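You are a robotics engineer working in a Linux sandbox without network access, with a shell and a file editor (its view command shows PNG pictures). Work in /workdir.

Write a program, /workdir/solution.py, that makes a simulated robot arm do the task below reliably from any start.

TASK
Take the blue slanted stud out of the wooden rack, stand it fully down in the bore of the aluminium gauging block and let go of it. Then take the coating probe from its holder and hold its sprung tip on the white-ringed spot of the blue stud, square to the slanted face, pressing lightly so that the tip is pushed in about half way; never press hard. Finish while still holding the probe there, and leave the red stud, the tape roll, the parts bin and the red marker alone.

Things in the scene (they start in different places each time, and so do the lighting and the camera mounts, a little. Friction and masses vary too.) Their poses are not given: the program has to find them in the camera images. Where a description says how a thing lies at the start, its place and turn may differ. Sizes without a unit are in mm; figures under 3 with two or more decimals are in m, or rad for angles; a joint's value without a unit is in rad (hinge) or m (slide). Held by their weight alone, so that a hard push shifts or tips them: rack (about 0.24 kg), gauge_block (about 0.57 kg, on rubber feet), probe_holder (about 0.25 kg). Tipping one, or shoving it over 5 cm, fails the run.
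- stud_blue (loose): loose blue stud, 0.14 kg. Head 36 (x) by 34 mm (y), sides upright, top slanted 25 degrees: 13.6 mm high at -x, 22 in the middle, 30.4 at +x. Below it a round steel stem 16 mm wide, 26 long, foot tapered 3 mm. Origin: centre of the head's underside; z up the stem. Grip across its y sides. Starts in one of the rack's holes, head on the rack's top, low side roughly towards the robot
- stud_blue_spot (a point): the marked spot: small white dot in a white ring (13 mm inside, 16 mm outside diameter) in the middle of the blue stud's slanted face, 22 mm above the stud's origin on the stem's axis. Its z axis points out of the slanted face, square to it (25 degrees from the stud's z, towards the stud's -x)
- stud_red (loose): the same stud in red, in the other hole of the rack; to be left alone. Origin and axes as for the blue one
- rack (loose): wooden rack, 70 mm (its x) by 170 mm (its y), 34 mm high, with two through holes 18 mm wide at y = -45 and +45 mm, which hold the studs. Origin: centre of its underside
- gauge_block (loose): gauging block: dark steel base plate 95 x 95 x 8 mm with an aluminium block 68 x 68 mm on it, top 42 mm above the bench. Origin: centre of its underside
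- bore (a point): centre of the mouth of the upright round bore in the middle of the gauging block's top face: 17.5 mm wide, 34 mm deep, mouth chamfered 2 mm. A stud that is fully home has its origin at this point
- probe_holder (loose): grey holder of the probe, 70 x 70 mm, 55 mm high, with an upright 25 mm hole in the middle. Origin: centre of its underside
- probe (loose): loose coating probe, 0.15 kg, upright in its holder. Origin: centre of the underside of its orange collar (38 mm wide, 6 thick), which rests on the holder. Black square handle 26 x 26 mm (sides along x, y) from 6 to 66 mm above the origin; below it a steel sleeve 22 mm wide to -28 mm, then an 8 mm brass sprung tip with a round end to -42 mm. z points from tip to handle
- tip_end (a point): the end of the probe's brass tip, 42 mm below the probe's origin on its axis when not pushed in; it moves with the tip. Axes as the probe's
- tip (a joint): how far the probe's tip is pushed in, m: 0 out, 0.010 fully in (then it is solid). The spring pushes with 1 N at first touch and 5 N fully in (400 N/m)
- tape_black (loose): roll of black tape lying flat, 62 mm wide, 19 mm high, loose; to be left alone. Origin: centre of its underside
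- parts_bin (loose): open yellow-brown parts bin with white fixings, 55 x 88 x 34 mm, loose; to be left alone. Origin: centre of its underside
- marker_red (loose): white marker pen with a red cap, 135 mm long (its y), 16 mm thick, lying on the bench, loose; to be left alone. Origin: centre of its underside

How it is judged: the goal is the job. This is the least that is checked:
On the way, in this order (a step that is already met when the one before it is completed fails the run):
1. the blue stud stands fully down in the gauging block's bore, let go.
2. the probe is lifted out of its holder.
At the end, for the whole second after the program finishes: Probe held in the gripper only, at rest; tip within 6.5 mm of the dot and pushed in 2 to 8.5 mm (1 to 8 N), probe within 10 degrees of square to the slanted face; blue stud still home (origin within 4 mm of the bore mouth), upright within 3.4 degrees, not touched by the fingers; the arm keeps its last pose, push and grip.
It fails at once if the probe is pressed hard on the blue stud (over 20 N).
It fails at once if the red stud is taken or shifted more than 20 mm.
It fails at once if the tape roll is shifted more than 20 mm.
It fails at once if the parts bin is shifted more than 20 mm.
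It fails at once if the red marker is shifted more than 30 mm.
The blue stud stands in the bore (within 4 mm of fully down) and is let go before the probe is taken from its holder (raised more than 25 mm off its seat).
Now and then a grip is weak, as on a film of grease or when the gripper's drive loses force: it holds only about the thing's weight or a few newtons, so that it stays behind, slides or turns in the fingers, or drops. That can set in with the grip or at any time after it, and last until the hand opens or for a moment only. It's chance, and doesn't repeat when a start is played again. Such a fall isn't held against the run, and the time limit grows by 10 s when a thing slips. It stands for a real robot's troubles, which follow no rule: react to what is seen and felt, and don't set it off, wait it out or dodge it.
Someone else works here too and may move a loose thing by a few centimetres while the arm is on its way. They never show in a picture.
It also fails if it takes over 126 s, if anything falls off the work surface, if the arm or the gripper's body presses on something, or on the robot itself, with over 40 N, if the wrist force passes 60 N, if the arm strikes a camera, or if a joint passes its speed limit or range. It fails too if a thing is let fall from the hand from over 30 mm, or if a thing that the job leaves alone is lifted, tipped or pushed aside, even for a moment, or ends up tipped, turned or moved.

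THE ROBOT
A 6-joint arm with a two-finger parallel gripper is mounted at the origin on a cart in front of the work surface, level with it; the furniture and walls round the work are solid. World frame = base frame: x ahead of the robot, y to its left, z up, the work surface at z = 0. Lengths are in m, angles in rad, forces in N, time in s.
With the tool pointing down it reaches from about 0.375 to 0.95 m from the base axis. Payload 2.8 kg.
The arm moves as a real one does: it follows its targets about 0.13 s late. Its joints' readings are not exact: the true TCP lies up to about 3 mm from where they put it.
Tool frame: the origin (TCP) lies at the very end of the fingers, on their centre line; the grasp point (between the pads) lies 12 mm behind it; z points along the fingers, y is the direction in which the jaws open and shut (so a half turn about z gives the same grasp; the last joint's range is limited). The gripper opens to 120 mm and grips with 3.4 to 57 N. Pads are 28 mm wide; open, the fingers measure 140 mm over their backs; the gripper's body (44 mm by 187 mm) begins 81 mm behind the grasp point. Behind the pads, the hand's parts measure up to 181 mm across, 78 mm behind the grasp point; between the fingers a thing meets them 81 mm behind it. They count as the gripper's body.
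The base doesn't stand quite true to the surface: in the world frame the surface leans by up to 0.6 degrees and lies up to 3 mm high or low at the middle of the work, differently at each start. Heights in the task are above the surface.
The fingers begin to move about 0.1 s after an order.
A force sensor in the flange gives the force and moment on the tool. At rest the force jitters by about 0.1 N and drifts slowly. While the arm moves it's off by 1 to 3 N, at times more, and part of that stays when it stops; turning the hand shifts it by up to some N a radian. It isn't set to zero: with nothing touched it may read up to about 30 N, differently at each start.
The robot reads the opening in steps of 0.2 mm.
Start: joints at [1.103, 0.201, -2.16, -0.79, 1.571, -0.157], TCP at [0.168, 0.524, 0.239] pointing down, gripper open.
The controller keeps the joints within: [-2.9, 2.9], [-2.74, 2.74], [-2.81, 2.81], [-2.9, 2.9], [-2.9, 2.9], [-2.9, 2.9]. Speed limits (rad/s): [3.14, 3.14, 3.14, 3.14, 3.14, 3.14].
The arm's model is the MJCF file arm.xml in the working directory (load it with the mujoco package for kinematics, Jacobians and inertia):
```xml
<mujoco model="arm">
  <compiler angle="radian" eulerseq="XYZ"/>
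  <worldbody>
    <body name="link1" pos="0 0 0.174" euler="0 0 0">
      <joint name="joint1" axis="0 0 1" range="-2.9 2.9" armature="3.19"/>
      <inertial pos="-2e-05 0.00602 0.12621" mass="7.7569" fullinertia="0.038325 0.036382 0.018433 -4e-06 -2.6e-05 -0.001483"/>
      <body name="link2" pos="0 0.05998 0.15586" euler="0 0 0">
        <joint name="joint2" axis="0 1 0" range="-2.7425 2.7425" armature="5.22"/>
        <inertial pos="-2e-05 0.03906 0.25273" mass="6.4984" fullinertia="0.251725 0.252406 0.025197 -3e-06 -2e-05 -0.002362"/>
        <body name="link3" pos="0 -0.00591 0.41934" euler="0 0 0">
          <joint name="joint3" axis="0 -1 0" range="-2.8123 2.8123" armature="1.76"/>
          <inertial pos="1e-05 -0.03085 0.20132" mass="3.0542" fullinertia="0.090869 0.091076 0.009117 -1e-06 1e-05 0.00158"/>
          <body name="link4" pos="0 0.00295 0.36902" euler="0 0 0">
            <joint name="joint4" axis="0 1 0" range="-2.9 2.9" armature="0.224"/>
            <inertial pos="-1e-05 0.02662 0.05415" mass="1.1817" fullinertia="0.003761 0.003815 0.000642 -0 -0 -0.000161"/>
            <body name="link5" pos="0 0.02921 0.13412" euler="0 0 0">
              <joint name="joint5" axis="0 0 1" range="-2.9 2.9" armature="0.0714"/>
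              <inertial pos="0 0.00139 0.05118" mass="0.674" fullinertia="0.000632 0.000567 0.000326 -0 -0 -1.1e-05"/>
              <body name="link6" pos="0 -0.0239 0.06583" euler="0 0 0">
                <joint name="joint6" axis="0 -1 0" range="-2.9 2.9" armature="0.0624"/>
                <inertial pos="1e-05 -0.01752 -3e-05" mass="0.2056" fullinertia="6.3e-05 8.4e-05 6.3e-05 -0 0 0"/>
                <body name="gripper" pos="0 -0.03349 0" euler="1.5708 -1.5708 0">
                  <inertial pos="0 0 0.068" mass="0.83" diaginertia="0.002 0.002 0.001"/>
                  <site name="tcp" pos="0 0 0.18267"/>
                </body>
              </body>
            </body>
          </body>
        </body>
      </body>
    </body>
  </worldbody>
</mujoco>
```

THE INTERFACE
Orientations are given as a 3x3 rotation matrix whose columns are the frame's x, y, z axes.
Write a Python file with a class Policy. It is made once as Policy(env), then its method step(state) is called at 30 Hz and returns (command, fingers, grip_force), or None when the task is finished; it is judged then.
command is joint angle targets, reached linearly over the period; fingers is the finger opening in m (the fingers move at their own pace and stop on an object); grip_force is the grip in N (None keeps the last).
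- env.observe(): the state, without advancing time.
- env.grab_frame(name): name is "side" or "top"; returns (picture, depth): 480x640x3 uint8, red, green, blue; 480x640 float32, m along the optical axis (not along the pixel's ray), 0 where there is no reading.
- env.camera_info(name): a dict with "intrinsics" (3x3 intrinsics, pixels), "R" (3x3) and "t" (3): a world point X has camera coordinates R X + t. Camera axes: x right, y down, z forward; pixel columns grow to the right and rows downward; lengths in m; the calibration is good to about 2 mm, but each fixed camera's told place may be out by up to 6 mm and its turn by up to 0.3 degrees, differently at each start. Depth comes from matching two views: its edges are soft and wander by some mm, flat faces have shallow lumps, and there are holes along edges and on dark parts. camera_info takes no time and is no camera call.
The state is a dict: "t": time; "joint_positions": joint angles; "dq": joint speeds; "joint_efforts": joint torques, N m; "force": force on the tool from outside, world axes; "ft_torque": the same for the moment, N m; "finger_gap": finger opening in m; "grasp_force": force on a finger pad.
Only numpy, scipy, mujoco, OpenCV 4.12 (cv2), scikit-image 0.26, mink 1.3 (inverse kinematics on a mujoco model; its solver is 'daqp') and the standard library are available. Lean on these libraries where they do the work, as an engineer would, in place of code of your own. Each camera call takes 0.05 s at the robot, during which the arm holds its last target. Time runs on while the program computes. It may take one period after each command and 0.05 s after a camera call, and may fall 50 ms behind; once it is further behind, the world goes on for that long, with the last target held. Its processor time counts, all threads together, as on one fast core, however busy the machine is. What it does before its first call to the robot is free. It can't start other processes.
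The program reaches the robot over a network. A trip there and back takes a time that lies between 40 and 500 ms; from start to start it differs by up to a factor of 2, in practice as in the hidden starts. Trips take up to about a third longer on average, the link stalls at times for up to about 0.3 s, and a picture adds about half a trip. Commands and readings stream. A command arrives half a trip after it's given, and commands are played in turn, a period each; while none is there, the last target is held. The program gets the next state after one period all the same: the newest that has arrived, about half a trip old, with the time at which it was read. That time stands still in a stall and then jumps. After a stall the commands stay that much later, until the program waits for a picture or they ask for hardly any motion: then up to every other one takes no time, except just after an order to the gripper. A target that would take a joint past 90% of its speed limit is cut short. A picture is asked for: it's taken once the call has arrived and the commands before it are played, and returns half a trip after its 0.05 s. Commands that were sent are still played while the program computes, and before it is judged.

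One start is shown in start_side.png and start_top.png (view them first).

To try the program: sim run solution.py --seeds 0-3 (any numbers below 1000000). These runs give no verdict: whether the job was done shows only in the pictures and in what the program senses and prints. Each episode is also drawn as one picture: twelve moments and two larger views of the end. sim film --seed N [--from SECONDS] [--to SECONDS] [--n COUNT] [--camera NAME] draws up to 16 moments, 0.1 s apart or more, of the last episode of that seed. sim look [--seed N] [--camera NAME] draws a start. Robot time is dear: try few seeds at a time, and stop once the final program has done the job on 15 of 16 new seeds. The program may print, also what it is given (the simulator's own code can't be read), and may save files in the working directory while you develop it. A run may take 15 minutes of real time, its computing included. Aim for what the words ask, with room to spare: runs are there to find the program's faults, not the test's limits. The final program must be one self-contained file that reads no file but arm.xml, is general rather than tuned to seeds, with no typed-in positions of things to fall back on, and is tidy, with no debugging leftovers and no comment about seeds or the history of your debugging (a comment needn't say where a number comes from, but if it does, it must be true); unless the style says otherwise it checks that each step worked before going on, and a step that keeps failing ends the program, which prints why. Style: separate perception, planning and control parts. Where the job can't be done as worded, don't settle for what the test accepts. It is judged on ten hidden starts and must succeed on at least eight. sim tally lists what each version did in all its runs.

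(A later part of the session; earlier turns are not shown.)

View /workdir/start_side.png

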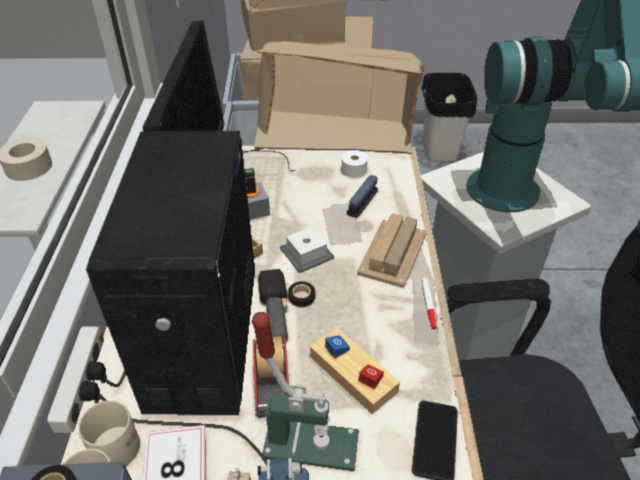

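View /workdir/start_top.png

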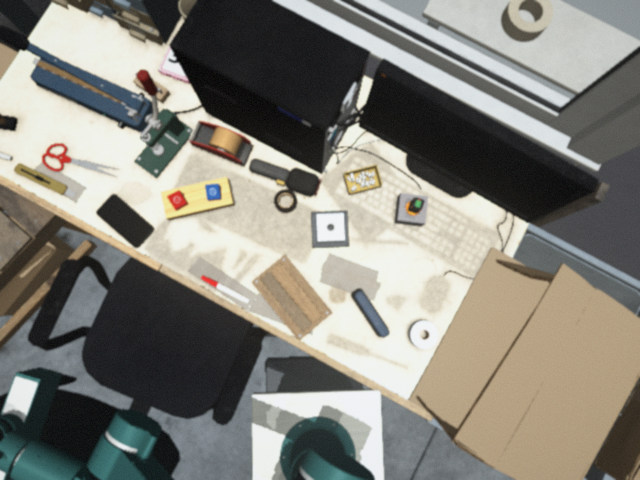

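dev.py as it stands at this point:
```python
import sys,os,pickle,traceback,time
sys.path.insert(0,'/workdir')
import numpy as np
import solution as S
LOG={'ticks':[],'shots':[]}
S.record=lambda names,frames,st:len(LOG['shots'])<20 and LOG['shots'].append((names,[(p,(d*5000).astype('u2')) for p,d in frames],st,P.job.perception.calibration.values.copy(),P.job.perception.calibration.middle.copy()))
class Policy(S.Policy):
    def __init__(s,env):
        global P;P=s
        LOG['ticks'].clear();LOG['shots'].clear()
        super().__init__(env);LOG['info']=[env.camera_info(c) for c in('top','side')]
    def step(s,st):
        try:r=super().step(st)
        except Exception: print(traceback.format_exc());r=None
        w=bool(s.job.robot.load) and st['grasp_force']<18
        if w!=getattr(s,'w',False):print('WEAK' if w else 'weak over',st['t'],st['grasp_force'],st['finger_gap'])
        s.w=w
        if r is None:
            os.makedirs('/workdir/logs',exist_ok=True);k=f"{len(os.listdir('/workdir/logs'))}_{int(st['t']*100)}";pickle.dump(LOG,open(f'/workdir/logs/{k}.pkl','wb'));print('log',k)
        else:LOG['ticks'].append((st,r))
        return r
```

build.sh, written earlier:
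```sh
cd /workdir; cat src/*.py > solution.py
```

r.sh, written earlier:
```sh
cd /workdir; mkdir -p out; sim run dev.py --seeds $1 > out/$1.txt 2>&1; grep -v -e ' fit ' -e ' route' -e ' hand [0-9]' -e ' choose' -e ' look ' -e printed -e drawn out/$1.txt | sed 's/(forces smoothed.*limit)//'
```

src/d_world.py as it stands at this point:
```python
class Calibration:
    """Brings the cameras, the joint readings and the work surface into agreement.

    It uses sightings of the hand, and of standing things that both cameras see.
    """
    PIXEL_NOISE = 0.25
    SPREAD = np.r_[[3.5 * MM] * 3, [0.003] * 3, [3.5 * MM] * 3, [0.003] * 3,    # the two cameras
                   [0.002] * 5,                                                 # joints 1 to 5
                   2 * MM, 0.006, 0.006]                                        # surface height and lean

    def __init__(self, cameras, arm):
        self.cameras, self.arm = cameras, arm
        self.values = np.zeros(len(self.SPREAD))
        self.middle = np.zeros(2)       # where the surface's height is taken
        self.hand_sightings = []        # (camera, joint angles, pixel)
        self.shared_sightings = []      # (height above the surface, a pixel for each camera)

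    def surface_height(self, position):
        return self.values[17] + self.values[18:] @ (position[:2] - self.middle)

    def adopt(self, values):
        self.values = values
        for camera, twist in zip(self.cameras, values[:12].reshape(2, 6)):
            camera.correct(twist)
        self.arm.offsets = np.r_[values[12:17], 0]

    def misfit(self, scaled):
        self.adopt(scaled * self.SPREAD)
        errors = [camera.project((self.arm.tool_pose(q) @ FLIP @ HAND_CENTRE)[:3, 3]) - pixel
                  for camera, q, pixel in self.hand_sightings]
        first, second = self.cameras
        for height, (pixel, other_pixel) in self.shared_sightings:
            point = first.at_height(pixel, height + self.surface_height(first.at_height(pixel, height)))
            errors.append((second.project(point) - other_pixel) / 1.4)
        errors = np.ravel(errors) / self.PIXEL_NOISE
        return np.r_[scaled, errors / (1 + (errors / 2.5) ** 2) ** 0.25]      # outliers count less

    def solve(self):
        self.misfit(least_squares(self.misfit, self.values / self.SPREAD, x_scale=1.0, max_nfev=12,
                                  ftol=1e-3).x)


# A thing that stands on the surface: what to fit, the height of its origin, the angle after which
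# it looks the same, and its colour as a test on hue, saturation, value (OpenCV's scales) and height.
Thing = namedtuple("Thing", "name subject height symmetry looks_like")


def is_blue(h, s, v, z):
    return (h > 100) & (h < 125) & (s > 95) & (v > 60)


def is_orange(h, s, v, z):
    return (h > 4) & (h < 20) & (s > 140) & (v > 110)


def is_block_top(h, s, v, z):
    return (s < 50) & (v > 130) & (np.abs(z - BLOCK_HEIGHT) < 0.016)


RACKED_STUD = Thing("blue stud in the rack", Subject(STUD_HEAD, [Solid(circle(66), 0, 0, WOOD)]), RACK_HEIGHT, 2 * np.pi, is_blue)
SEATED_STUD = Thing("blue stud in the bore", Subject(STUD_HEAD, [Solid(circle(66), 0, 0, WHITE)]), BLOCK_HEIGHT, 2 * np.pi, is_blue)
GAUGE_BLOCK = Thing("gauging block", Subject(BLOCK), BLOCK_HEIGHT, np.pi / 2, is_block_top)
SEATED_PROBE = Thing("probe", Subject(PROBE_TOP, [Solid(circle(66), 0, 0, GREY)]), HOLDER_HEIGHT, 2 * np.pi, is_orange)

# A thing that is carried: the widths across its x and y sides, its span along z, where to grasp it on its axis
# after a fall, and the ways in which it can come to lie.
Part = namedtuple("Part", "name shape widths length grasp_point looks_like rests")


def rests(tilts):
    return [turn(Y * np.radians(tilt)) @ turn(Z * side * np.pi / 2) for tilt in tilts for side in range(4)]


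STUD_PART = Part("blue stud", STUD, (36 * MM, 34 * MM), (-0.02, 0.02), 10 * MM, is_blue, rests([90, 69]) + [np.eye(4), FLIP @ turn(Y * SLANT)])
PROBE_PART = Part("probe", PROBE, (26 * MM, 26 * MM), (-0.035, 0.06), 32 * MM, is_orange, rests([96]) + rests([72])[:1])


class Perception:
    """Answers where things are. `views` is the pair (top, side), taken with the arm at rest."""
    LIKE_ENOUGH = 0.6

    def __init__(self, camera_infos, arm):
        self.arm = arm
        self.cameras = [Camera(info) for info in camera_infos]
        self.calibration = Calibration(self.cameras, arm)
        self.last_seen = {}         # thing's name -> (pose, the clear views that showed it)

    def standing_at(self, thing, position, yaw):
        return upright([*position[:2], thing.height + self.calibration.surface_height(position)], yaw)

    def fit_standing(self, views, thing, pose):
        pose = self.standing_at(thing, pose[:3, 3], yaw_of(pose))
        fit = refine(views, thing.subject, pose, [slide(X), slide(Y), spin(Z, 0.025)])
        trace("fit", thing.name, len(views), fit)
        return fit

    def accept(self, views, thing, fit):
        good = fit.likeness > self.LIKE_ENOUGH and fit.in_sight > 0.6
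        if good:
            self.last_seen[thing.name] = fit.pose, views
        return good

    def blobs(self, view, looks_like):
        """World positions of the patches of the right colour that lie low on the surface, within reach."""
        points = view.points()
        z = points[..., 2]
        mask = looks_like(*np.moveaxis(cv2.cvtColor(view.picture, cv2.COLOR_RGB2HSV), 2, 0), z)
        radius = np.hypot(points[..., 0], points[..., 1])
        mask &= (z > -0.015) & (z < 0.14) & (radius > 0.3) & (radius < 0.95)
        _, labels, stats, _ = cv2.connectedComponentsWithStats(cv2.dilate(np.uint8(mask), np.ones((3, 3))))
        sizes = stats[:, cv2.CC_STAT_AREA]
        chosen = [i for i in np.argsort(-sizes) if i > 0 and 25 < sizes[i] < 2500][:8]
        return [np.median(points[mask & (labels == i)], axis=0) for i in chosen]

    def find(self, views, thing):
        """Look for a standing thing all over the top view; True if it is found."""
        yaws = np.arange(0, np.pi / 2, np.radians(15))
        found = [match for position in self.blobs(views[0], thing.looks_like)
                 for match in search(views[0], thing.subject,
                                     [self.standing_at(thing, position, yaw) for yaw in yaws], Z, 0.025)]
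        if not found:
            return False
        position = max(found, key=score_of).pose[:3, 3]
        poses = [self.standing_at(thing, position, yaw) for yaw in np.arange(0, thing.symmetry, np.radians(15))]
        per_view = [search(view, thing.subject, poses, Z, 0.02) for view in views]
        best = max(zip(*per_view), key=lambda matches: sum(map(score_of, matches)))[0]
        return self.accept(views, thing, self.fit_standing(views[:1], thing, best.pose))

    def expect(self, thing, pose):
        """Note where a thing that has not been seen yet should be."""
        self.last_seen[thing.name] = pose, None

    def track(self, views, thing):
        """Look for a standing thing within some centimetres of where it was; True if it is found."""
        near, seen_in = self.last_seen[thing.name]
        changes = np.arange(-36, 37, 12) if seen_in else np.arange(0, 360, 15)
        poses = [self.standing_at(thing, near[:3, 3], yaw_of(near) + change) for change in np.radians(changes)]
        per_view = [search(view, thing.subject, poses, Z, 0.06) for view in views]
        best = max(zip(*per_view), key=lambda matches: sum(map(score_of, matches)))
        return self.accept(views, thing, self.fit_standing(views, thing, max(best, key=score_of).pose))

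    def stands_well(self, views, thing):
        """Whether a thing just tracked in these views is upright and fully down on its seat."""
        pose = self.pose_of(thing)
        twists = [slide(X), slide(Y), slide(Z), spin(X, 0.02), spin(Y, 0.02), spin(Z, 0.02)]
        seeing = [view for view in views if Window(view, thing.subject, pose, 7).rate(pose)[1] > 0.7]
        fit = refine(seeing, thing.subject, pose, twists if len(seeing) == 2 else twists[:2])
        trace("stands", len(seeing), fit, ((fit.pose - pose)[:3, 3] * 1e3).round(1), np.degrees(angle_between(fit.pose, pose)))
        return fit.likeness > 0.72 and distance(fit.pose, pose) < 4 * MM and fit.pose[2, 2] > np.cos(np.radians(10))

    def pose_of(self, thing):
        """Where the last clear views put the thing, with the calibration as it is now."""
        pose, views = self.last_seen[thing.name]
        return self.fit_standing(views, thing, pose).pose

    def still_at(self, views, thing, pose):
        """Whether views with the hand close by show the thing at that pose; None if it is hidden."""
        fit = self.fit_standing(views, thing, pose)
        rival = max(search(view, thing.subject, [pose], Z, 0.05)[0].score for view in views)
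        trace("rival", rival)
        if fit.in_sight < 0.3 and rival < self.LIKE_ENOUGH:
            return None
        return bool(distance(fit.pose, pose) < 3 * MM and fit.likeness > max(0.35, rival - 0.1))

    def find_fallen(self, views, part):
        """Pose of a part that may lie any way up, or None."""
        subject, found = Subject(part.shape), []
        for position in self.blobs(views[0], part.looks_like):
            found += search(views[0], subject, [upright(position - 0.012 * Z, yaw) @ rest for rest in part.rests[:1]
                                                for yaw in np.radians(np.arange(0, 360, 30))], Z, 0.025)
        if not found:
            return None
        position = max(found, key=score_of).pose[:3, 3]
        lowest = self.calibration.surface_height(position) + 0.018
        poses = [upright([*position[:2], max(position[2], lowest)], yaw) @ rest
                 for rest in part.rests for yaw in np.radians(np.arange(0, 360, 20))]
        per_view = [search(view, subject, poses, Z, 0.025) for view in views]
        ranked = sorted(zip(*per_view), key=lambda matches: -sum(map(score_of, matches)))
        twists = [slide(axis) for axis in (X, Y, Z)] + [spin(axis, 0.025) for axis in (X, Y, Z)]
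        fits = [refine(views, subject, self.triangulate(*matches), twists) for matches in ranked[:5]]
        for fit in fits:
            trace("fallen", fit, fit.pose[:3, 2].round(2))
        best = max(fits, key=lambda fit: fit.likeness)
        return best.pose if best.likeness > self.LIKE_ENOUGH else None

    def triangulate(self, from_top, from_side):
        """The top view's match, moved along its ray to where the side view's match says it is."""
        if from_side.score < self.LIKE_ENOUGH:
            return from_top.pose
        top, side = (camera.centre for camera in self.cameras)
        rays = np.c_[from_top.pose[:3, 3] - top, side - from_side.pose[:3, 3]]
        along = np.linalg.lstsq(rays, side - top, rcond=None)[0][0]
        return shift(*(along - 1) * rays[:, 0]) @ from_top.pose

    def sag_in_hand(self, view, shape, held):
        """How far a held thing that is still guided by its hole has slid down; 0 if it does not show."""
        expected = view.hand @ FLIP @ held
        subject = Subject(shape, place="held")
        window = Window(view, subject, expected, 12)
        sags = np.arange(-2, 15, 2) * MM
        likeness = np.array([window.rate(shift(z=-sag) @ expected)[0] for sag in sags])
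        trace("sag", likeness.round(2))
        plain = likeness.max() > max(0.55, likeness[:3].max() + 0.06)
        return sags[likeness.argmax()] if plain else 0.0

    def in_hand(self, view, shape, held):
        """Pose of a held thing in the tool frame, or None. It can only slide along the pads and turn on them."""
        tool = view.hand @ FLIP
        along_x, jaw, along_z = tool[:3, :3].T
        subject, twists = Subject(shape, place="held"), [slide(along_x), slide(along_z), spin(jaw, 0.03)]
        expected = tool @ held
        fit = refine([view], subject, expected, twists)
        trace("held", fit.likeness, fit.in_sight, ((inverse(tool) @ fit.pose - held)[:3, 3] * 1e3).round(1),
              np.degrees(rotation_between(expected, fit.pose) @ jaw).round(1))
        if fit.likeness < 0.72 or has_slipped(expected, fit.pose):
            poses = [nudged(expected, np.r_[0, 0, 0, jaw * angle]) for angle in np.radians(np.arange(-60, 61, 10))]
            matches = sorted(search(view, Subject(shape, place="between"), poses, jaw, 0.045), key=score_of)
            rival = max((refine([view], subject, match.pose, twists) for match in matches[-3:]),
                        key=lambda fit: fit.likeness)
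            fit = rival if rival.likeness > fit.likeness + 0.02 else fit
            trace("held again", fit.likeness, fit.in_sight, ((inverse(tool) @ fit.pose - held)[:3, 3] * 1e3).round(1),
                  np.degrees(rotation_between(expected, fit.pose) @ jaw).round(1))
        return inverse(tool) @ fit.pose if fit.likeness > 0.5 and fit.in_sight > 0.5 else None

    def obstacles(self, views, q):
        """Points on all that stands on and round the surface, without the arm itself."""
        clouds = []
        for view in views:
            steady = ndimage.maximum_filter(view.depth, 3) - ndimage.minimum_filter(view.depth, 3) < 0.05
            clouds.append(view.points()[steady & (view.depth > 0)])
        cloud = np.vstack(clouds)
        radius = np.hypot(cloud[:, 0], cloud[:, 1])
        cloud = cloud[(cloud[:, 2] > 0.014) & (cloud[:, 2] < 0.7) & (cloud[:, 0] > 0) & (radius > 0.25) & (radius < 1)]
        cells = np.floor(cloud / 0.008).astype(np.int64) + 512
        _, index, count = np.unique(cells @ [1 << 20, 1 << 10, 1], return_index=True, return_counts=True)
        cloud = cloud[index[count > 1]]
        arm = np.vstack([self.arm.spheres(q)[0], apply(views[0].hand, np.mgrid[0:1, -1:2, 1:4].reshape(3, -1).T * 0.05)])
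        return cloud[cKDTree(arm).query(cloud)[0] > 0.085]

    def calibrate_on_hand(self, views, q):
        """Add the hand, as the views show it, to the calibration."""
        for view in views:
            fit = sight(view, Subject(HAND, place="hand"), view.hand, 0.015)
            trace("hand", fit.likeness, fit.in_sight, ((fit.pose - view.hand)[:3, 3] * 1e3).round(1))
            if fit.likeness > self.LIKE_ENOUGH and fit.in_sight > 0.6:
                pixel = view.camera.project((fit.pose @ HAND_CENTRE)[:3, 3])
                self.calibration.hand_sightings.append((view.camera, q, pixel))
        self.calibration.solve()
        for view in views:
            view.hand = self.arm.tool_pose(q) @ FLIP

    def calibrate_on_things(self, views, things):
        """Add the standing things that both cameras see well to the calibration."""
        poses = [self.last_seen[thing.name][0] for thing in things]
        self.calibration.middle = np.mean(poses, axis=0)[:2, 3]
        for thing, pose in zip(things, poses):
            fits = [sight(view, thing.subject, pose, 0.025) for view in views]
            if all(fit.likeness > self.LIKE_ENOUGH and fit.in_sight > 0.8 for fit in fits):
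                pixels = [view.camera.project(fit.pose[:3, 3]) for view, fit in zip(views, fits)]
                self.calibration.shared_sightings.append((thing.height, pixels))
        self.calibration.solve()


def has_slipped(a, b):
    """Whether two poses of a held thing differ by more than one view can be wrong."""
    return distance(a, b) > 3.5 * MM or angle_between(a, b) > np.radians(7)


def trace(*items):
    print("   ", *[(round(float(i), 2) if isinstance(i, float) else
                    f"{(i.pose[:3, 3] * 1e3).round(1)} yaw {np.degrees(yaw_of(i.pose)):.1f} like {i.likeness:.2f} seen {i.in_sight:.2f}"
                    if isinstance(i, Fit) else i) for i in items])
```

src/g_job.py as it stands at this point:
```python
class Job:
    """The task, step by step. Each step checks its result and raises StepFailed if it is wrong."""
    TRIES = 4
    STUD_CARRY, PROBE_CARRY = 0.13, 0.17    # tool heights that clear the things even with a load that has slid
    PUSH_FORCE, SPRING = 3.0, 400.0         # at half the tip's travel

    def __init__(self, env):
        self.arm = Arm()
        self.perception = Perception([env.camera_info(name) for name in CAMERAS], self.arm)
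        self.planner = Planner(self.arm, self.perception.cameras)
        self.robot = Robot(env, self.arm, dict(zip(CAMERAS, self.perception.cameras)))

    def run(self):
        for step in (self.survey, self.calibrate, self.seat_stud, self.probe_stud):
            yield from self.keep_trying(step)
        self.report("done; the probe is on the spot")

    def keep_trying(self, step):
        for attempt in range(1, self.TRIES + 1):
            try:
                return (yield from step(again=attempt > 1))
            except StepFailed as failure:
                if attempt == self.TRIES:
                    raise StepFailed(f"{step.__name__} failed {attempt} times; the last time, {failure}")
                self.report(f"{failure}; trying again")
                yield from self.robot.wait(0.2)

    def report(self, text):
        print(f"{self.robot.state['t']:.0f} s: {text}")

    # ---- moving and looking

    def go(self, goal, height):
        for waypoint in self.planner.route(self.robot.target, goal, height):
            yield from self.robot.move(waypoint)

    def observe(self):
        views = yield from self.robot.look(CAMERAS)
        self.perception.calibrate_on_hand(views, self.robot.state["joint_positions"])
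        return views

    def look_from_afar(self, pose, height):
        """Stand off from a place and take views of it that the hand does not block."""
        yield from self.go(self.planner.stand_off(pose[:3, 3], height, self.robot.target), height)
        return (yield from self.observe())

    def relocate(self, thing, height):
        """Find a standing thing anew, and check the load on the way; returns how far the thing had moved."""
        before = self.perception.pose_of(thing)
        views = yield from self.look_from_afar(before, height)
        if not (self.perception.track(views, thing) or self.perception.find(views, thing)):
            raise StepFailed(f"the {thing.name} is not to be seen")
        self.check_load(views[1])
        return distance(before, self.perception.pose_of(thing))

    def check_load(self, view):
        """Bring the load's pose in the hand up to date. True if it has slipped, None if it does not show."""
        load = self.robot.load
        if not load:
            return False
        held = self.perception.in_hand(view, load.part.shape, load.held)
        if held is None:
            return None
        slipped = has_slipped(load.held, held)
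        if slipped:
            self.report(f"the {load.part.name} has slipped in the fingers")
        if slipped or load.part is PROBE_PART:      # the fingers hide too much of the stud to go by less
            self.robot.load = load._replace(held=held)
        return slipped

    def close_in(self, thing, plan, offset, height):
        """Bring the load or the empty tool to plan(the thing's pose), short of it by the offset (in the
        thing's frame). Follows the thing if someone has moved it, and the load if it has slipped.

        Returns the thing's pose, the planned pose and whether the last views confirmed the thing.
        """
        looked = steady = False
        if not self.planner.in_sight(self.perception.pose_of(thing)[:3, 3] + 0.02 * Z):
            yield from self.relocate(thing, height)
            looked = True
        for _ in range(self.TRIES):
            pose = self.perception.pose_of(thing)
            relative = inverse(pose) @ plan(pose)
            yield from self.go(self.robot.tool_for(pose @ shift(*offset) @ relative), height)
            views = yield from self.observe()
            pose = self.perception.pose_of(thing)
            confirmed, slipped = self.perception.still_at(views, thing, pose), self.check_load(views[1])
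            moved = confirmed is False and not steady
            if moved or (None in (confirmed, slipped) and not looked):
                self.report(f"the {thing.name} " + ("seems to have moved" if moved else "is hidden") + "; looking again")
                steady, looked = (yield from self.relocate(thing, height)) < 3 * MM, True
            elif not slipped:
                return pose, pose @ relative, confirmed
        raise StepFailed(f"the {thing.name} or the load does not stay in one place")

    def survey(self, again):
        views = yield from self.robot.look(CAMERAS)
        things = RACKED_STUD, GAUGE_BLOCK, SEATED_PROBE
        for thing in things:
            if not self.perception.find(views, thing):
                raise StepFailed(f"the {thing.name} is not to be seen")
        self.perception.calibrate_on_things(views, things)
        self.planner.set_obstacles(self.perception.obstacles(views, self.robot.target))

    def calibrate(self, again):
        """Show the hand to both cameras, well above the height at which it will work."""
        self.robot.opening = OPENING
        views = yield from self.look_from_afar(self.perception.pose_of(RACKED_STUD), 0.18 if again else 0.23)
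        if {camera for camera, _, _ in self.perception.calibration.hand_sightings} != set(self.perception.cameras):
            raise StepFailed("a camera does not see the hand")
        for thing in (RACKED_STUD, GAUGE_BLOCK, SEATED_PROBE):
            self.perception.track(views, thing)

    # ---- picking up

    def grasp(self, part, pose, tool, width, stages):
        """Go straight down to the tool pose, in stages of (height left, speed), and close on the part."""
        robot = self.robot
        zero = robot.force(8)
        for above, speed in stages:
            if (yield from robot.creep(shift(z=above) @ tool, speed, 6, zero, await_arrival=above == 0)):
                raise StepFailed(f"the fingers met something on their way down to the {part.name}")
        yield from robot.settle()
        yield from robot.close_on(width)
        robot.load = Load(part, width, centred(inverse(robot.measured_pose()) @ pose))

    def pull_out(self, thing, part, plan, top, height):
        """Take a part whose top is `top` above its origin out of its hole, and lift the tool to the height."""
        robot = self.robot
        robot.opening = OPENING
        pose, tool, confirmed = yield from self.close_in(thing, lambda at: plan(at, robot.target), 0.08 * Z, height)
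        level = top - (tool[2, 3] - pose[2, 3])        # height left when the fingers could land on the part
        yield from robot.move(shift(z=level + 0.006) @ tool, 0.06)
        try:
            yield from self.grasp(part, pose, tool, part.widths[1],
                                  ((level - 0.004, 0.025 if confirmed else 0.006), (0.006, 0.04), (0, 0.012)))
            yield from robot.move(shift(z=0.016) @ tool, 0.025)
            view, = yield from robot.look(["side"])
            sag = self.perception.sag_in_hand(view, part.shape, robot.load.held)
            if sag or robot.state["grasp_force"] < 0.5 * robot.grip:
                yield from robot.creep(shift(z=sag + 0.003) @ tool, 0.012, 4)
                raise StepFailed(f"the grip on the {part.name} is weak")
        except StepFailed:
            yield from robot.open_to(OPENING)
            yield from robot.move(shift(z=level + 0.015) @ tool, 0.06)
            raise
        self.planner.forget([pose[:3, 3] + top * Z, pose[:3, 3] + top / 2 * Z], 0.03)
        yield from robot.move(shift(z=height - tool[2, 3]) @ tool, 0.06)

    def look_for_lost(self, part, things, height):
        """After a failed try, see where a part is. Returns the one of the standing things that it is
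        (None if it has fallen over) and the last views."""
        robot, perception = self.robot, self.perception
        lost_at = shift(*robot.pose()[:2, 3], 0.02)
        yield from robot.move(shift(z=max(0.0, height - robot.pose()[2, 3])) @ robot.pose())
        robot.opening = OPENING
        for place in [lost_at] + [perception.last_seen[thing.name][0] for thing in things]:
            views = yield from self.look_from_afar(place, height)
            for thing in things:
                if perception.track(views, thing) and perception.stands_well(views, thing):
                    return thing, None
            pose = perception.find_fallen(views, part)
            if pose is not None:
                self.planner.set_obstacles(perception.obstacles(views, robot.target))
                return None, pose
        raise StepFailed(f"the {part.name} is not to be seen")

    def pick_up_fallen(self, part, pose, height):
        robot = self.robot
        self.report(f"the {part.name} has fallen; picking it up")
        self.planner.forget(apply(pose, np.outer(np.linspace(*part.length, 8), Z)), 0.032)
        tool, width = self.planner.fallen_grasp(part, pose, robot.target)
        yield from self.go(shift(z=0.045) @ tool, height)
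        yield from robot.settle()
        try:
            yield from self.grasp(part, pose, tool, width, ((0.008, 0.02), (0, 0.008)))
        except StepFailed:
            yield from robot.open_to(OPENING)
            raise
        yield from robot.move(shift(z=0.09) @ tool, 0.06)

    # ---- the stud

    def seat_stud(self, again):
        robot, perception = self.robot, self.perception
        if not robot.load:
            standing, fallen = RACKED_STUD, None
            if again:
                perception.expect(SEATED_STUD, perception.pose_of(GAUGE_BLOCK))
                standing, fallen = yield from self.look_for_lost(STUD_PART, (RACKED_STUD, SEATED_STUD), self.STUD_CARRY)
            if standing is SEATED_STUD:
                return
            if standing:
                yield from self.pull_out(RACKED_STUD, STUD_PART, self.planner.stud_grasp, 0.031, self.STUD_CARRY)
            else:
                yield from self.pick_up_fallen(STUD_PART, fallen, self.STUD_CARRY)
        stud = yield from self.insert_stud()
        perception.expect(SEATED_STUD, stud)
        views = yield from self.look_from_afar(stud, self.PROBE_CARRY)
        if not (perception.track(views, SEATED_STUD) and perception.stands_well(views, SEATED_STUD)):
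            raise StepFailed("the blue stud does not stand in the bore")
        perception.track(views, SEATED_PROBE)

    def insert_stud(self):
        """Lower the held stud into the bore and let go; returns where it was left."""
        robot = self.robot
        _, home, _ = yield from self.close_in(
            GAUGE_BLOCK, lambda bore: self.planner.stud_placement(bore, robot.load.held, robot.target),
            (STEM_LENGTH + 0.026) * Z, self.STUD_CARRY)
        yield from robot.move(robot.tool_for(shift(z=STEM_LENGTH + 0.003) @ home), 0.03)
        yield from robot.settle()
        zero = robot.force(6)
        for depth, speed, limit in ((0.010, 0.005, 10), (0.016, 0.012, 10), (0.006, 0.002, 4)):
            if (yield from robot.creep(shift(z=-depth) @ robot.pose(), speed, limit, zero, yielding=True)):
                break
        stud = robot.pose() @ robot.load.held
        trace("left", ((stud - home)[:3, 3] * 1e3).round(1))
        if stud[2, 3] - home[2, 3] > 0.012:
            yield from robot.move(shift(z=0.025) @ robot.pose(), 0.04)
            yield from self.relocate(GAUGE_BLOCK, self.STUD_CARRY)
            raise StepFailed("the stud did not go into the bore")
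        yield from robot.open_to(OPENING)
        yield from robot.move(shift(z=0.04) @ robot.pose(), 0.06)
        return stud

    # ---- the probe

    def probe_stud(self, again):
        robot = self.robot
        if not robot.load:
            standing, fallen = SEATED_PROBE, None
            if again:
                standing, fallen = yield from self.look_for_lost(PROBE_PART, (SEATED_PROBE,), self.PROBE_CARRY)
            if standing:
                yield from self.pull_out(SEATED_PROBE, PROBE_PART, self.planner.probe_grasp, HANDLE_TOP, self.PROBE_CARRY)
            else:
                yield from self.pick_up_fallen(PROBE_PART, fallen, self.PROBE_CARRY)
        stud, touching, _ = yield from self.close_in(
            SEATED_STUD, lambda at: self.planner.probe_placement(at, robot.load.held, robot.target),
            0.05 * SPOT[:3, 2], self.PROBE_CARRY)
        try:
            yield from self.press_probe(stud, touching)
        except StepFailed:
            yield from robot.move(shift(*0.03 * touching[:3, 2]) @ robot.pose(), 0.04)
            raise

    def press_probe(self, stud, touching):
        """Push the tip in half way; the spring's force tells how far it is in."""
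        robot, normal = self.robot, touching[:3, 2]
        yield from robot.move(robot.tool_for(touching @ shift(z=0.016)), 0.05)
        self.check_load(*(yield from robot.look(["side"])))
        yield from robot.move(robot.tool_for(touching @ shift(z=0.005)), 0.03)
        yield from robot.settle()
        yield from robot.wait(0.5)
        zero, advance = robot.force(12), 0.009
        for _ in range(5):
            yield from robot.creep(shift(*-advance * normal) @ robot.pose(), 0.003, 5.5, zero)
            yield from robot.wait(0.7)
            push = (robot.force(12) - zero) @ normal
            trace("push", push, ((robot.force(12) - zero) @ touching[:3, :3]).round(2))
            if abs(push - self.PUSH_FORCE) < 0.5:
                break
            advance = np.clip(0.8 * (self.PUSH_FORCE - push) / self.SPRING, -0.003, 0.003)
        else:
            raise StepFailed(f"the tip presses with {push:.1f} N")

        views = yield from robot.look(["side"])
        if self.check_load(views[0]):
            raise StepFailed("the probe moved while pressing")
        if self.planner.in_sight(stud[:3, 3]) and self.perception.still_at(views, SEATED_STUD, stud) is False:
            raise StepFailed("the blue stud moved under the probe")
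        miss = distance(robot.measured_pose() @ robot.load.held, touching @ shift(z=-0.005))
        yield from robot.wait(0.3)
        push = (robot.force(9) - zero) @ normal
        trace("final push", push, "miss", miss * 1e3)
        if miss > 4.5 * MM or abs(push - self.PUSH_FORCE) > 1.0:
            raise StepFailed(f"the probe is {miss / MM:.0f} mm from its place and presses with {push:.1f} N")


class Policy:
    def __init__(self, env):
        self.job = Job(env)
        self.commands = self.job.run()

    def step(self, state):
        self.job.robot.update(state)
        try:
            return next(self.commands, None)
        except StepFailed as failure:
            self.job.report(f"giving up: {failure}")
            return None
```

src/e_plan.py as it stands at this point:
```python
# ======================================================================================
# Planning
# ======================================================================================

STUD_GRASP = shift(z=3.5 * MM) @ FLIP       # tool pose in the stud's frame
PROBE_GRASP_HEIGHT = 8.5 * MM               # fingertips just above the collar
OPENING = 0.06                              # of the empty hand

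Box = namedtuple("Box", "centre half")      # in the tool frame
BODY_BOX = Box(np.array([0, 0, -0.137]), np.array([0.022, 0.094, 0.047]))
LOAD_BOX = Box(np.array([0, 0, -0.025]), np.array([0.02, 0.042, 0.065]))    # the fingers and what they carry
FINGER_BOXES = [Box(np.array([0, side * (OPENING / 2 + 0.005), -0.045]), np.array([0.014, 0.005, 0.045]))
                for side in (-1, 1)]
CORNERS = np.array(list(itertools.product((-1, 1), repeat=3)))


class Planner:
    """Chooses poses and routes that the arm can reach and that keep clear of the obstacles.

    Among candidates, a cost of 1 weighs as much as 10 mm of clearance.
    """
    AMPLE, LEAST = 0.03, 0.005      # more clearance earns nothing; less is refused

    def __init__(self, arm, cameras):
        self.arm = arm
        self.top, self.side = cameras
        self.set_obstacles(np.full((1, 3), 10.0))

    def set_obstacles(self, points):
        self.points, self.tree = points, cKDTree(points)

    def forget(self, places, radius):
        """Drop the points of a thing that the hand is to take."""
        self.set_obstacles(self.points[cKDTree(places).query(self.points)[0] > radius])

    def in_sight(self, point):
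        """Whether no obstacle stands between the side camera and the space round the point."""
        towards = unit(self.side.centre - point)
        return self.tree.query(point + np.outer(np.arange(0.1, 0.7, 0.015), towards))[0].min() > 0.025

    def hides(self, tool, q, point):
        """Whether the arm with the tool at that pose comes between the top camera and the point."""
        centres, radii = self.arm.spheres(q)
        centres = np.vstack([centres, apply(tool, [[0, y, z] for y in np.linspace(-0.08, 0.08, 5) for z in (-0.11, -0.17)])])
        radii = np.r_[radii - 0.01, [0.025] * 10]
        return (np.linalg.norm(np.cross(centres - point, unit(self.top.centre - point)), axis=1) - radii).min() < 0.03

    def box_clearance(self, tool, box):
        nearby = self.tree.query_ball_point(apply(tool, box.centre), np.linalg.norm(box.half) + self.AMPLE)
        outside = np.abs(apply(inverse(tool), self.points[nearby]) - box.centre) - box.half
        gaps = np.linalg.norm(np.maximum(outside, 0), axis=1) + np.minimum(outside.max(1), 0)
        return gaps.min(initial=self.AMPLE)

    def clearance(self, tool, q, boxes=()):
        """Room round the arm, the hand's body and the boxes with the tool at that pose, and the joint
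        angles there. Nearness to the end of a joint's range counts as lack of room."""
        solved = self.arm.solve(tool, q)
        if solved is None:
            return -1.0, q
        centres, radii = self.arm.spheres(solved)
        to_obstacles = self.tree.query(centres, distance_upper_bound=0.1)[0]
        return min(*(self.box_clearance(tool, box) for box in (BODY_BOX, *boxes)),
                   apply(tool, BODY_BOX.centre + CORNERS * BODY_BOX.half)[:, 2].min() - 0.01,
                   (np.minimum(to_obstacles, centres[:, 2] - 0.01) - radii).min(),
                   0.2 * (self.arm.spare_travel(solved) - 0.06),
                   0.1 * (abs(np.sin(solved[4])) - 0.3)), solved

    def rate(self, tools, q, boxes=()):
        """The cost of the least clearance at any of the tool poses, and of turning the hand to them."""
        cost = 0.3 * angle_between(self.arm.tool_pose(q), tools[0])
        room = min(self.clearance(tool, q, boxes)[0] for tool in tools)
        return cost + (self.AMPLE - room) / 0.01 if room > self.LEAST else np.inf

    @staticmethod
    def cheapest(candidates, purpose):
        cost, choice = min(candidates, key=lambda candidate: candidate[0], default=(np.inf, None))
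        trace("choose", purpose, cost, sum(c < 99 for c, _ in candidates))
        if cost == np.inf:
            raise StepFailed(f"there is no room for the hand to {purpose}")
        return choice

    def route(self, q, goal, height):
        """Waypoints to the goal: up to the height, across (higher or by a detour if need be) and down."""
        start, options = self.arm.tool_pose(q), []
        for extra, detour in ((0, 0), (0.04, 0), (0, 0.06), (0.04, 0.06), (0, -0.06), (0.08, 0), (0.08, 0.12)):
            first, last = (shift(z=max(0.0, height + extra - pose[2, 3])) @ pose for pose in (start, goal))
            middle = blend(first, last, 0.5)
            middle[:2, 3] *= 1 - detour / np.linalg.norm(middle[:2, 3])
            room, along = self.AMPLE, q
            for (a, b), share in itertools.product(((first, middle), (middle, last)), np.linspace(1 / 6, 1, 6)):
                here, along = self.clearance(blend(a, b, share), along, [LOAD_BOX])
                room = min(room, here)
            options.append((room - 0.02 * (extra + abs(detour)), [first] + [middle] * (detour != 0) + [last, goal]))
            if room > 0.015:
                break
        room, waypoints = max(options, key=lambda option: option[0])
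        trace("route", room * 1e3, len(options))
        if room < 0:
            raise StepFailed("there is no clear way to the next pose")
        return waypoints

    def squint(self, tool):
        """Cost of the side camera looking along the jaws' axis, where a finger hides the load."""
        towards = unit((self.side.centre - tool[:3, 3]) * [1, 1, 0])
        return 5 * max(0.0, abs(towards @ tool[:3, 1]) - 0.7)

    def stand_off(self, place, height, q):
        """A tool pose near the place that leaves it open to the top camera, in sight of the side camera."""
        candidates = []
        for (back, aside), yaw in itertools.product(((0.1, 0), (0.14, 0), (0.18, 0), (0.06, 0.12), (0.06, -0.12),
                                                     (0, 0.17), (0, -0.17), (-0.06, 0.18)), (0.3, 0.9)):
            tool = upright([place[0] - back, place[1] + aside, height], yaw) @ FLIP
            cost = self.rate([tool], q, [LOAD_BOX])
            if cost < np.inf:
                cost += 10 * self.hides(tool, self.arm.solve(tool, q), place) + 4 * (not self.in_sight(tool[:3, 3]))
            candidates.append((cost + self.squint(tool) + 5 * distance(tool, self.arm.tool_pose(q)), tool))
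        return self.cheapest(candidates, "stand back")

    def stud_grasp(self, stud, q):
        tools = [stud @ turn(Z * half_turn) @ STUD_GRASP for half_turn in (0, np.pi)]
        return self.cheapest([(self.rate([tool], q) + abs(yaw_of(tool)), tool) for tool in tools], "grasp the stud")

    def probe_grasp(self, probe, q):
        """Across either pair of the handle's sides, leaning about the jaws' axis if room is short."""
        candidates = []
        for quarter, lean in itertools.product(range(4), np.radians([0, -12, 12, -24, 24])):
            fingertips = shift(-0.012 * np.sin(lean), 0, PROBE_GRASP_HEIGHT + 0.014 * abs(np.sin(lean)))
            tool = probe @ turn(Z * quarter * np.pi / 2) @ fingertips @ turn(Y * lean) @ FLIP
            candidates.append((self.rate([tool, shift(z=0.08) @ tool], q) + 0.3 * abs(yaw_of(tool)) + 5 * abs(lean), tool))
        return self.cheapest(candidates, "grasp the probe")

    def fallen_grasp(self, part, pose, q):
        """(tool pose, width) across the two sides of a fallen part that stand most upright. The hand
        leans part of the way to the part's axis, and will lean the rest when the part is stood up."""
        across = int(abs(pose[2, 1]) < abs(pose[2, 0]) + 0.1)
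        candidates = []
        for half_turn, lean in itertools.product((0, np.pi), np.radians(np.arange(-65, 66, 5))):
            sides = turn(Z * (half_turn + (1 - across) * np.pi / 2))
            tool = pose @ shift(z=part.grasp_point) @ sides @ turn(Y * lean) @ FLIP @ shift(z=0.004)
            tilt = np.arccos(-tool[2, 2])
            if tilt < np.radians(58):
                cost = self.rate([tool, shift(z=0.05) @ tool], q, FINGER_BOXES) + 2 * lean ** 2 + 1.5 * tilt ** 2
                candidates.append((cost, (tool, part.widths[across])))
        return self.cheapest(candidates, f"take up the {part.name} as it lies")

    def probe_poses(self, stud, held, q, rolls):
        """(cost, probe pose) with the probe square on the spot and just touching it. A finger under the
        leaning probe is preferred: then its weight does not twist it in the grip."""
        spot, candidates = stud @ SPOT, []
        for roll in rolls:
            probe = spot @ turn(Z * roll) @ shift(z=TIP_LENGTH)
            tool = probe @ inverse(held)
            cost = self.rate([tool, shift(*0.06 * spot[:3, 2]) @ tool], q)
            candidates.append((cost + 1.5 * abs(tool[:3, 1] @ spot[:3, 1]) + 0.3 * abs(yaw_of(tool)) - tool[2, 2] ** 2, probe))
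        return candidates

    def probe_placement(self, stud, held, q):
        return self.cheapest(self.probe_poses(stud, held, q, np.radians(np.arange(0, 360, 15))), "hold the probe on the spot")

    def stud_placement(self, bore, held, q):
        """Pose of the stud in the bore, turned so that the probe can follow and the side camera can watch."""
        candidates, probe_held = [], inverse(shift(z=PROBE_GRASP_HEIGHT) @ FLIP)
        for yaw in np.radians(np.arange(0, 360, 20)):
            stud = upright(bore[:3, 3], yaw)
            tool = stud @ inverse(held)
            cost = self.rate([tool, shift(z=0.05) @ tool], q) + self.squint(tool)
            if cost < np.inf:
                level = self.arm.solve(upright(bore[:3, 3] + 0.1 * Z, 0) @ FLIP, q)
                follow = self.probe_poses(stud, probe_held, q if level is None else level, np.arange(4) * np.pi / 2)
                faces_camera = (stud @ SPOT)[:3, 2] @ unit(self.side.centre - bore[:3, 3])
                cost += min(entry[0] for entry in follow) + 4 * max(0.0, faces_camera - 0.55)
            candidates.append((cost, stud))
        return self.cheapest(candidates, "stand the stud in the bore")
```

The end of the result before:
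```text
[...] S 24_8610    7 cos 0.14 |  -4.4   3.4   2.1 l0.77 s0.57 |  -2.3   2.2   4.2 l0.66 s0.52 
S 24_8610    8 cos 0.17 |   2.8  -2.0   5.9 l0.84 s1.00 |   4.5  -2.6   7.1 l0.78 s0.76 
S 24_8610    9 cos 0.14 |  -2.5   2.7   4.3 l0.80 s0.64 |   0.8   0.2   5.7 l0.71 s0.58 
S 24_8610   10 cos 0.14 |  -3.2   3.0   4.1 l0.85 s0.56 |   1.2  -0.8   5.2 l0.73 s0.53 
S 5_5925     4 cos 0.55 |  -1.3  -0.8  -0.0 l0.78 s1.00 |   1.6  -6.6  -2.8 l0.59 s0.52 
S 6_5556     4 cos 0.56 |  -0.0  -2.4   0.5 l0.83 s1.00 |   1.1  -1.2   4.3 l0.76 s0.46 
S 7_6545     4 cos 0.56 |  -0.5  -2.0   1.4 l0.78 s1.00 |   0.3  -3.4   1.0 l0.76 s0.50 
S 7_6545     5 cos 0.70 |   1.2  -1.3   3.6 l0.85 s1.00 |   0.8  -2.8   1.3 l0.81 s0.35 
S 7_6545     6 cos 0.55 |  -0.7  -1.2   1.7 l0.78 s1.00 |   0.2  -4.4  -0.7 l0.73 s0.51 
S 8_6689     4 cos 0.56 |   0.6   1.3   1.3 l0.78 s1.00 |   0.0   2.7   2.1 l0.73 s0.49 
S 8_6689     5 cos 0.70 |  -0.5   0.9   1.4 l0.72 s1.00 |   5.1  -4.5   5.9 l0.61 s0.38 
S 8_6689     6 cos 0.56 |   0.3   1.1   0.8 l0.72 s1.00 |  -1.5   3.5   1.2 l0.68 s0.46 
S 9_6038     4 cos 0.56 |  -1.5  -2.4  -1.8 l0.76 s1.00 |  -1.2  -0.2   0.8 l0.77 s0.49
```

```bash
cd /workdir; python - <<'E'
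s=open('src/d_world.py').read()
s=s.replace('''def has_slipped(a, b):
    """Whether two poses of a held thing differ by more than one view can be wrong."""
    return distance(a, b) > 3.5 * MM or angle_between(a, b) > np.radians(7)''','''def has_slipped(part, a, b):
    """Whether two poses of a held part differ, at its lower end, by more than one view can be wrong."""
    end = shift(z=part.span[0])
    return distance(a @ end, b @ end) > 3.8 * MM or angle_between(a, b) > np.radians(8)''')
s=s.replace("widths length grasp","widths span grasp").replace("(-0.02, 0.02), 10","(-STEM_LENGTH, 0.02), 10").replace("(-0.035, 0.06), 32","(-TIP_LENGTH, 0.06), 32")
s=s.replace("def in_hand(self, view, shape, held):","def in_hand(self, view, part, held):").replace('''subject, twists = Subject(shape, place="held"), [slide(along_x)''','''subject, twists = Subject(part.shape, place="held"), [slide(along_x)''').replace('Subject(shape, place="between")','Subject(part.shape, place="between")')
s=s.replace("if fit.likeness < 0.72 or has_slipped(expected, fit.pose):","if fit.likeness < 0.7 or has_slipped(part, expected, fit.pose):").replace("rival.likeness > fit.likeness + 0.02","rival.likeness > fit.likeness + 0.04").replace("if fit.likeness > 0.5 and fit.in_sight > 0.5 else None","if fit.likeness > 0.55 and fit.in_sight > 0.85 else None")
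open('src/d_world.py','w').write(s)
s=open('src/g_job.py').read()
s=s.replace("in_hand(view, load.part.shape, load.held)","in_hand(view, load.part, load.held)").replace("has_slipped(load.held, held)","has_slipped(load.part, load.held, held)").replace('''        if slipped or load.part is PROBE_PART:      # the fingers hide too much of the stud to go by less
''','').replace("part.length","part.span")
s=s.replace('''        miss = distance(robot.measured_pose() @ robot.load.held, touching @ shift(z=-0.005))
''','''        miss = (inverse(touching) @ robot.measured_pose() @ robot.load.held)[:3, 3] + self.PUSH * Z
''').replace('''        if miss > 4.5 * MM or abs(push - self.PUSH_FORCE) > 1.0:
            raise StepFailed(f"the probe is {miss / MM:.0f} mm from its place and presses with {push:.1f} N")''','''        if np.linalg.norm(miss) > 7 * MM or abs(push - self.PUSH_FORCE) > 1.0:
            raise StepFailed(f"the probe presses with {push:.1f} N, {np.linalg.norm(miss) / MM:.0f} mm from its place")''').replace('"miss", miss * 1e3','"miss", (miss * 1e3).round(1)')
s=s.replace("PUSH_FORCE, SPRING = 3.0, 400.0         # at half the tip's travel","PUSH, PUSH_FORCE = 5 * MM, 3.0          # half the tip's travel\n    SPRING = 400.0")
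open('src/g_job.py','w').write(s)
s=open('src/e_plan.py').read()
s=s.replace('''        """Cost of the side camera looking along the jaws' axis, where a finger hides the load."""''','''        """Cost of a poor side view of the load: along the jaws' axis a finger hides it, and square to
        that axis its sliding cannot be told apart."""''').replace("5 * max(0.0, abs(towards @ tool[:3, 1]) - 0.7)","6 * max(0.0, abs(abs(towards @ tool[:3, 1]) - 0.7) - 0.1)").replace("(0.3, 0.9)):","(0.3, -1.25)):")
open('src/e_plan.py','w').write(s)
E
sh build.sh
cat > inj.py <<'E'
import sys;sys.path.insert(0,'/workdir')
import dev,solution as S,numpy as np
WHAT=open('/workdir/inj.txt').read().split()
class Policy(dev.Policy):
    n=None
    def step(s,st):
        r=super().step(st);rb=s.job.robot
        if r and s.n is None and rb.load and rb.load.part.name.startswith(WHAT[0]):
            y=rb.measured_pose()[1,3]
            if (y<float(WHAT[1])) if WHAT[0]=='blue' else (y>s.y0+float(WHAT[1])): s.n=8;print('INJECT',st['t'])
        if not rb.load: s.y0=rb.measured_pose()[1,3]
        if s.n: s.n-=1;r=(r[0],0.05,r[2])
        return r
E
sed -i 's/sim run dev.py/sim run ${2:-dev.py}/' r.sh; echo "blue 0.05" > inj.txt; sh r.sh 20-21 inj.py; grep fallen out/20-21.txt
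```

```text
seed 20: ran (36.43 s, 7.02 s of it while the program computed)
  peaks : {'wrist_N': 2.42, 'joint_speed': 0.46}; upsets: ['gauge_block was moved 26 mm at 21.0 s']
        closed 34.03 24.84 [-0.2 -0.   0.3]
    INJECT 21.1
    WEAK 21.5083 0.0 0.035156
    22 s: what was held has slipped out of the fingers; trying again
    weak over 21.8833 0.0 0.025755999999999998
        fallen [ 728.4 -182.6   18.5] yaw -4.0 like 0.79 seen 1.00 [ 0.35 -0.12 -0.93]
        fallen [ 743.7 -184.9   22.6] yaw -71.2 like 0.73 seen 1.00 [-0.98  0.17 -0.05]
        fallen [ 727.2 -182.1   21. ] yaw 177.9 like 0.71 seen 1.00 [-0.11  0.1   0.99]
        fallen [ 725.6 -179.7   23.7] yaw -94.6 like 0.74 seen 1.00 [-0.13  0.09  0.99]
        fallen [ 728.2 -182.6   19.1] yaw -4.8 like 0.79 seen 1.00 [ 0.36 -0.12 -0.93]
    25 s: the blue stud has fallen; picking it up
    25 s: there is no room for the hand to take up the blue stud as it lies; trying again
        fallen [ 742.9 -184.2   25.7] yaw -73.1 like 0.73 seen 1.00 [-0.98  0.18 -0.04]
        fallen [ 728.3 -182.8   19.9] yaw -0.6 like 0.76 seen 1.00 [ 0.32 -0.11 -0.94]
        fallen [ 728.1 -182.4   18.3] yaw 177.6 like 0.71 seen 1.00 [-0.12  0.1   0.99]
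        fallen [ 726.4 -164.8   33.5] yaw 152.7 like 0.67 seen 1.00 [-0.18 -0.98  0.04]
        fallen [ 726.2 -180.2   21.4] yaw -92.9 like 0.73 seen 1.00 [-0.12  0.1   0.99]
    29 s: the blue stud has fallen; picking it up
    29 s: there is no room for the hand to take up the blue stud as it lies; trying again
        fallen [ 727.2 -182.1   23.2] yaw -2.9 like 0.77 seen 1.00 [ 0.35 -0.12 -0.93]
        fallen [ 744.7 -185.    19.1] yaw -74.8 like 0.73 seen 1.00 [-0.99  0.16 -0.04]
        fallen [ 727.4 -182.    22. ] yaw 177.6 like 0.73 seen 1.00 [-0.16  0.1   0.98]
        fallen [ 726.5 -181.5   25.9] yaw -4.8 like 0.77 seen 1.00 [ 0.37 -0.12 -0.92]
        fallen [ 726.7 -181.7   21.9] yaw -2.9 like 0.73 seen 1.00 [-0.17  0.11  0.98]
    33 s: the blue stud has fallen; picking it up
    33 s: giving up: seat_stud failed 4 times; the last time, there is no room for the hand to take up the blue stud as it lies
    log 25_3244
seed 21: ran (46.38 s, 8.57 s of it while the program computed)
  peaks : {'wrist_N': 19.34, 'joint_speed': 0.49}
        closed 34.03 24.88 [0.1 0.5 0. ]
    INJECT 18.775
    WEAK 19.2167 0.0 0.037224
    20 s: what was held has slipped out of the fingers; trying again
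    weak over 19.5833 0.0 0.0235
        fallen [ 549.6 -121.6   11.1] yaw -90.6 like 0.57 seen 1.00 [-0.02  0.93  0.37]
        fallen [ 550.5 -121.1   26.3] yaw -94.5 like 0.45 seen 1.00 [-0.14  0.92  0.35]
        fallen [ 550.6 -110.8   12.7] yaw 89.5 like 0.57 seen 1.00 [-0.06 -0.08  0.99]
        fallen [551.  -98.2  20.8] yaw -103.2 like 0.56 seen 1.00 [-0.11 -0.99 -0.03]
        fallen [551.5 -98.8  21.9] yaw 137.8 like 0.53 seen 1.00 [-0.15 -0.99 -0.01]
        fallen [551.8 -98.5  16.3] yaw -169.1 like 0.65 seen 1.00 [-0.09 -1.   -0.02]
        fallen [550.  -99.8  17.2] yaw -4.0 like 0.62 seen 1.00 [ 0.09 -1.    0.01]
        fallen [ 545.2 -106.    15.2] yaw -74.9 like 0.50 seen 1.00 [ 0.48 -0.87  0.1 ]
        fallen [ 549.8 -102.4   20.7] yaw -86.2 like 0.65 seen 1.00 [ 0.09 -0.44 -0.9 ]
        fallen [ 552.9 -104.5   16.6] yaw 101.9 like 0.64 seen 1.00 [-0.19 -0.95  0.23]
    29 s: the blue stud has fallen; picking it up
    29 s: there is no room for the hand to take up the blue stud as it lies; trying again
        fallen [548.6 -94.   22.8] yaw -91.9 like 0.74 seen 0.98 [ 0.09 -0.91 -0.41]
        fallen [548.7 -94.4  22.3] yaw -89.9 like 0.74 seen 0.98 [ 0.07 -0.92 -0.4 ]
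        fallen [ 550.3 -100.8   20.7] yaw 30.6 like 0.61 seen 0.98 [ 0.07 -1.   -0.03]
        fallen [547.9 -94.7  19.8] yaw -73.0 like 0.49 seen 0.99 [ 0.1  -0.95  0.3 ]
        fallen [ 549.3 -101.    20.3] yaw 37.2 like 0.63 seen 0.98 [ 0.12 -0.99 -0.05]
    33 s: the blue stud has fallen; picking it up
    33 s: there is no room for the hand to take up the blue stud as it lies; trying again
        fallen [ 550.5 -121.8   11.4] yaw -95.1 like 0.64 seen 1.00 [-0.03  0.92  0.38]
        fallen [ 549.7 -121.1   27.1] yaw -88.6 like 0.52 seen 1.00 [-0.08  0.93  0.37]
        fallen [ 542.5 -136.6   -5.1] yaw 56.4 like 0.39 seen 1.00 [0.42 0.77 0.49]
        fallen [ 549.5 -130.4   26.5] yaw 59.1 like 0.51 seen 1.00 [-0.   1.  -0.1]
        fallen [ 545.6 -129.2   24. ] yaw -153.9 like 0.47 seen 1.00 [ 0.2   0.98 -0.08]
    38 s: the blue stud has fallen; picking it up
        touch 0.0 of 8.0 [-2.2  3.3  6.5] [0. 0. 0.]
    45 s: giving up: seat_stud failed 4 times; the last time, the fingers met something on their way down to the blue stud
    log 26_4470
2 run
        fallen [ 728.4 -182.6   18.5] yaw -4.0 like 0.79 seen 1.00 [ 0.35 -0.12 -0.93]
        fallen [ 743.7 -184.9   22.6] yaw -71.2 like 0.73 seen 1.00 [-0.98  0.17 -0.05]
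        fallen [ 727.2 -182.1   21. ] yaw 177.9 like 0.71 seen 1.00 [-0.11  0.1   0.99]
        fallen [ 725.6 -179.7   23.7] yaw -94.6 like 0.74 seen 1.00 [-0.13  0.09  0.99]
        fallen [ 728.2 -182.6   19.1] yaw -4.8 like 0.79 seen 1.00 [ 0.36 -0.12 -0.93]
    25 s: the blue stud has fallen; picking it up
        fallen [ 742.9 -184.2   25.7] yaw -73.1 like 0.73 seen 1.00 [-0.98  0.18 -0.04]
        fallen [ 728.3 -182.8   19.9] yaw -0.6 like 0.76 seen 1.00 [ 0.32 -0.11 -0.94]
        fallen [ 728.1 -182.4   18.3] yaw 177.6 like 0.71 seen 1.00 [-0.12  0.1   0.99]
        fallen [ 726.4 -164.8   33.5] yaw 152.7 like 0.67 seen 1.00 [-0.18 -0.98  0.04]
        fallen [ 726.2 -180.2   21.4] yaw -92.9 like 0.73 seen 1.00 [-0.12  0.1   0.99]
    29 s: the blue stud has fallen; picking it up
        fallen [ 727.2 -182.1   23.2] yaw -2.9 like 0.77 seen 1.00 [ 0.35 -0.12 -0.93]
        fallen [ 744.7 -185.    19.1] yaw -74.8 like 0.73 seen 1.00 [-0.99  0.16 -0.04]
        fallen [ 727.4 -182.    22. ] yaw 177.6 like 0.73 seen 1.00 [-0.16  0.1   0.98]
        fallen [ 726.5 -181.5   25.9] yaw -4.8 like 0.77 seen 1.00 [ 0.37 -0.12 -0.92]
        fallen [ 726.7 -181.7   21.9] yaw -2.9 like 0.73 seen 1.00 [-0.17  0.11  0.98]
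    33 s: the blue stud has fallen; picking it up
        fallen [ 549.6 -121.6   11.1] yaw -90.6 like 0.57 seen 1.00 [-0.02  0.93  0.37]
        fallen [ 550.5 -121.1   26.3] yaw -94.5 like 0.45 seen 1.00 [-0.14  0.92  0.35]
        fallen [ 550.6 -110.8   12.7] yaw 89.5 like 0.57 seen 1.00 [-0.06 -0.08  0.99]
        fallen [551.  -98.2  20.8] yaw -103.2 like 0.56 seen 1.00 [-0.11 -0.99 -0.03]
        fallen [551.5 -98.8  21.9] yaw 137.8 like 0.53 seen 1.00 [-0.15 -0.99 -0.01]
        fallen [551.8 -98.5  16.3] yaw -169.1 like 0.65 seen 1.00 [-0.09 -1.   -0.02]
        fallen [550.  -99.8  17.2] yaw -4.0 like 0.62 seen 1.00 [ 0.09 -1.    0.01]
        fallen [ 545.2 -106.    15.2] yaw -74.9 like 0.50 seen 1.00 [ 0.48 -0.87  0.1 ]
        fallen [ 549.8 -102.4   20.7] yaw -86.2 like 0.65 seen 1.00 [ 0.09 -0.44 -0.9 ]
        fallen [ 552.9 -104.5   16.6] yaw 101.9 like 0.64 seen 1.00 [-0.19 -0.95  0.23]
    29 s: the blue stud has fallen; picking it up
        fallen [548.6 -94.   22.8] yaw -91.9 like 0.74 seen 0.98 [ 0.09 -0.91 -0.41]
        fallen [548.7 -94.4  22.3] yaw -89.9 like 0.74 seen 0.98 [ 0.07 -0.92 -0.4 ]
        fallen [ 550.3 -100.8   20.7] yaw 30.6 like 0.61 seen 0.98 [ 0.07 -1.   -0.03]
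        fallen [547.9 -94.7  19.8] yaw -73.0 like 0.49 seen 0.99 [ 0.1  -0.95  0.3 ]
        fallen [ 549.3 -101.    20.3] yaw 37.2 like 0.63 seen 0.98 [ 0.12 -0.99 -0.05]
    33 s: the blue stud has fallen; picking it up
        fallen [ 550.5 -121.8   11.4] yaw -95.1 like 0.64 seen 1.00 [-0.03  0.92  0.38]
        fallen [ 549.7 -121.1   27.1] yaw -88.6 like 0.52 seen 1.00 [-0.08  0.93  0.37]
        fallen [ 542.5 -136.6   -5.1] yaw 56.4 like 0.39 seen 1.00 [0.42 0.77 0.49]
        fallen [ 549.5 -130.4   26.5] yaw 59.1 like 0.51 seen 1.00 [-0.   1.  -0.1]
        fallen [ 545.6 -129.2   24. ] yaw -153.9 like 0.47 seen 1.00 [ 0.2   0.98 -0.08]
    38 s: the blue stud has fallen; picking it up
```

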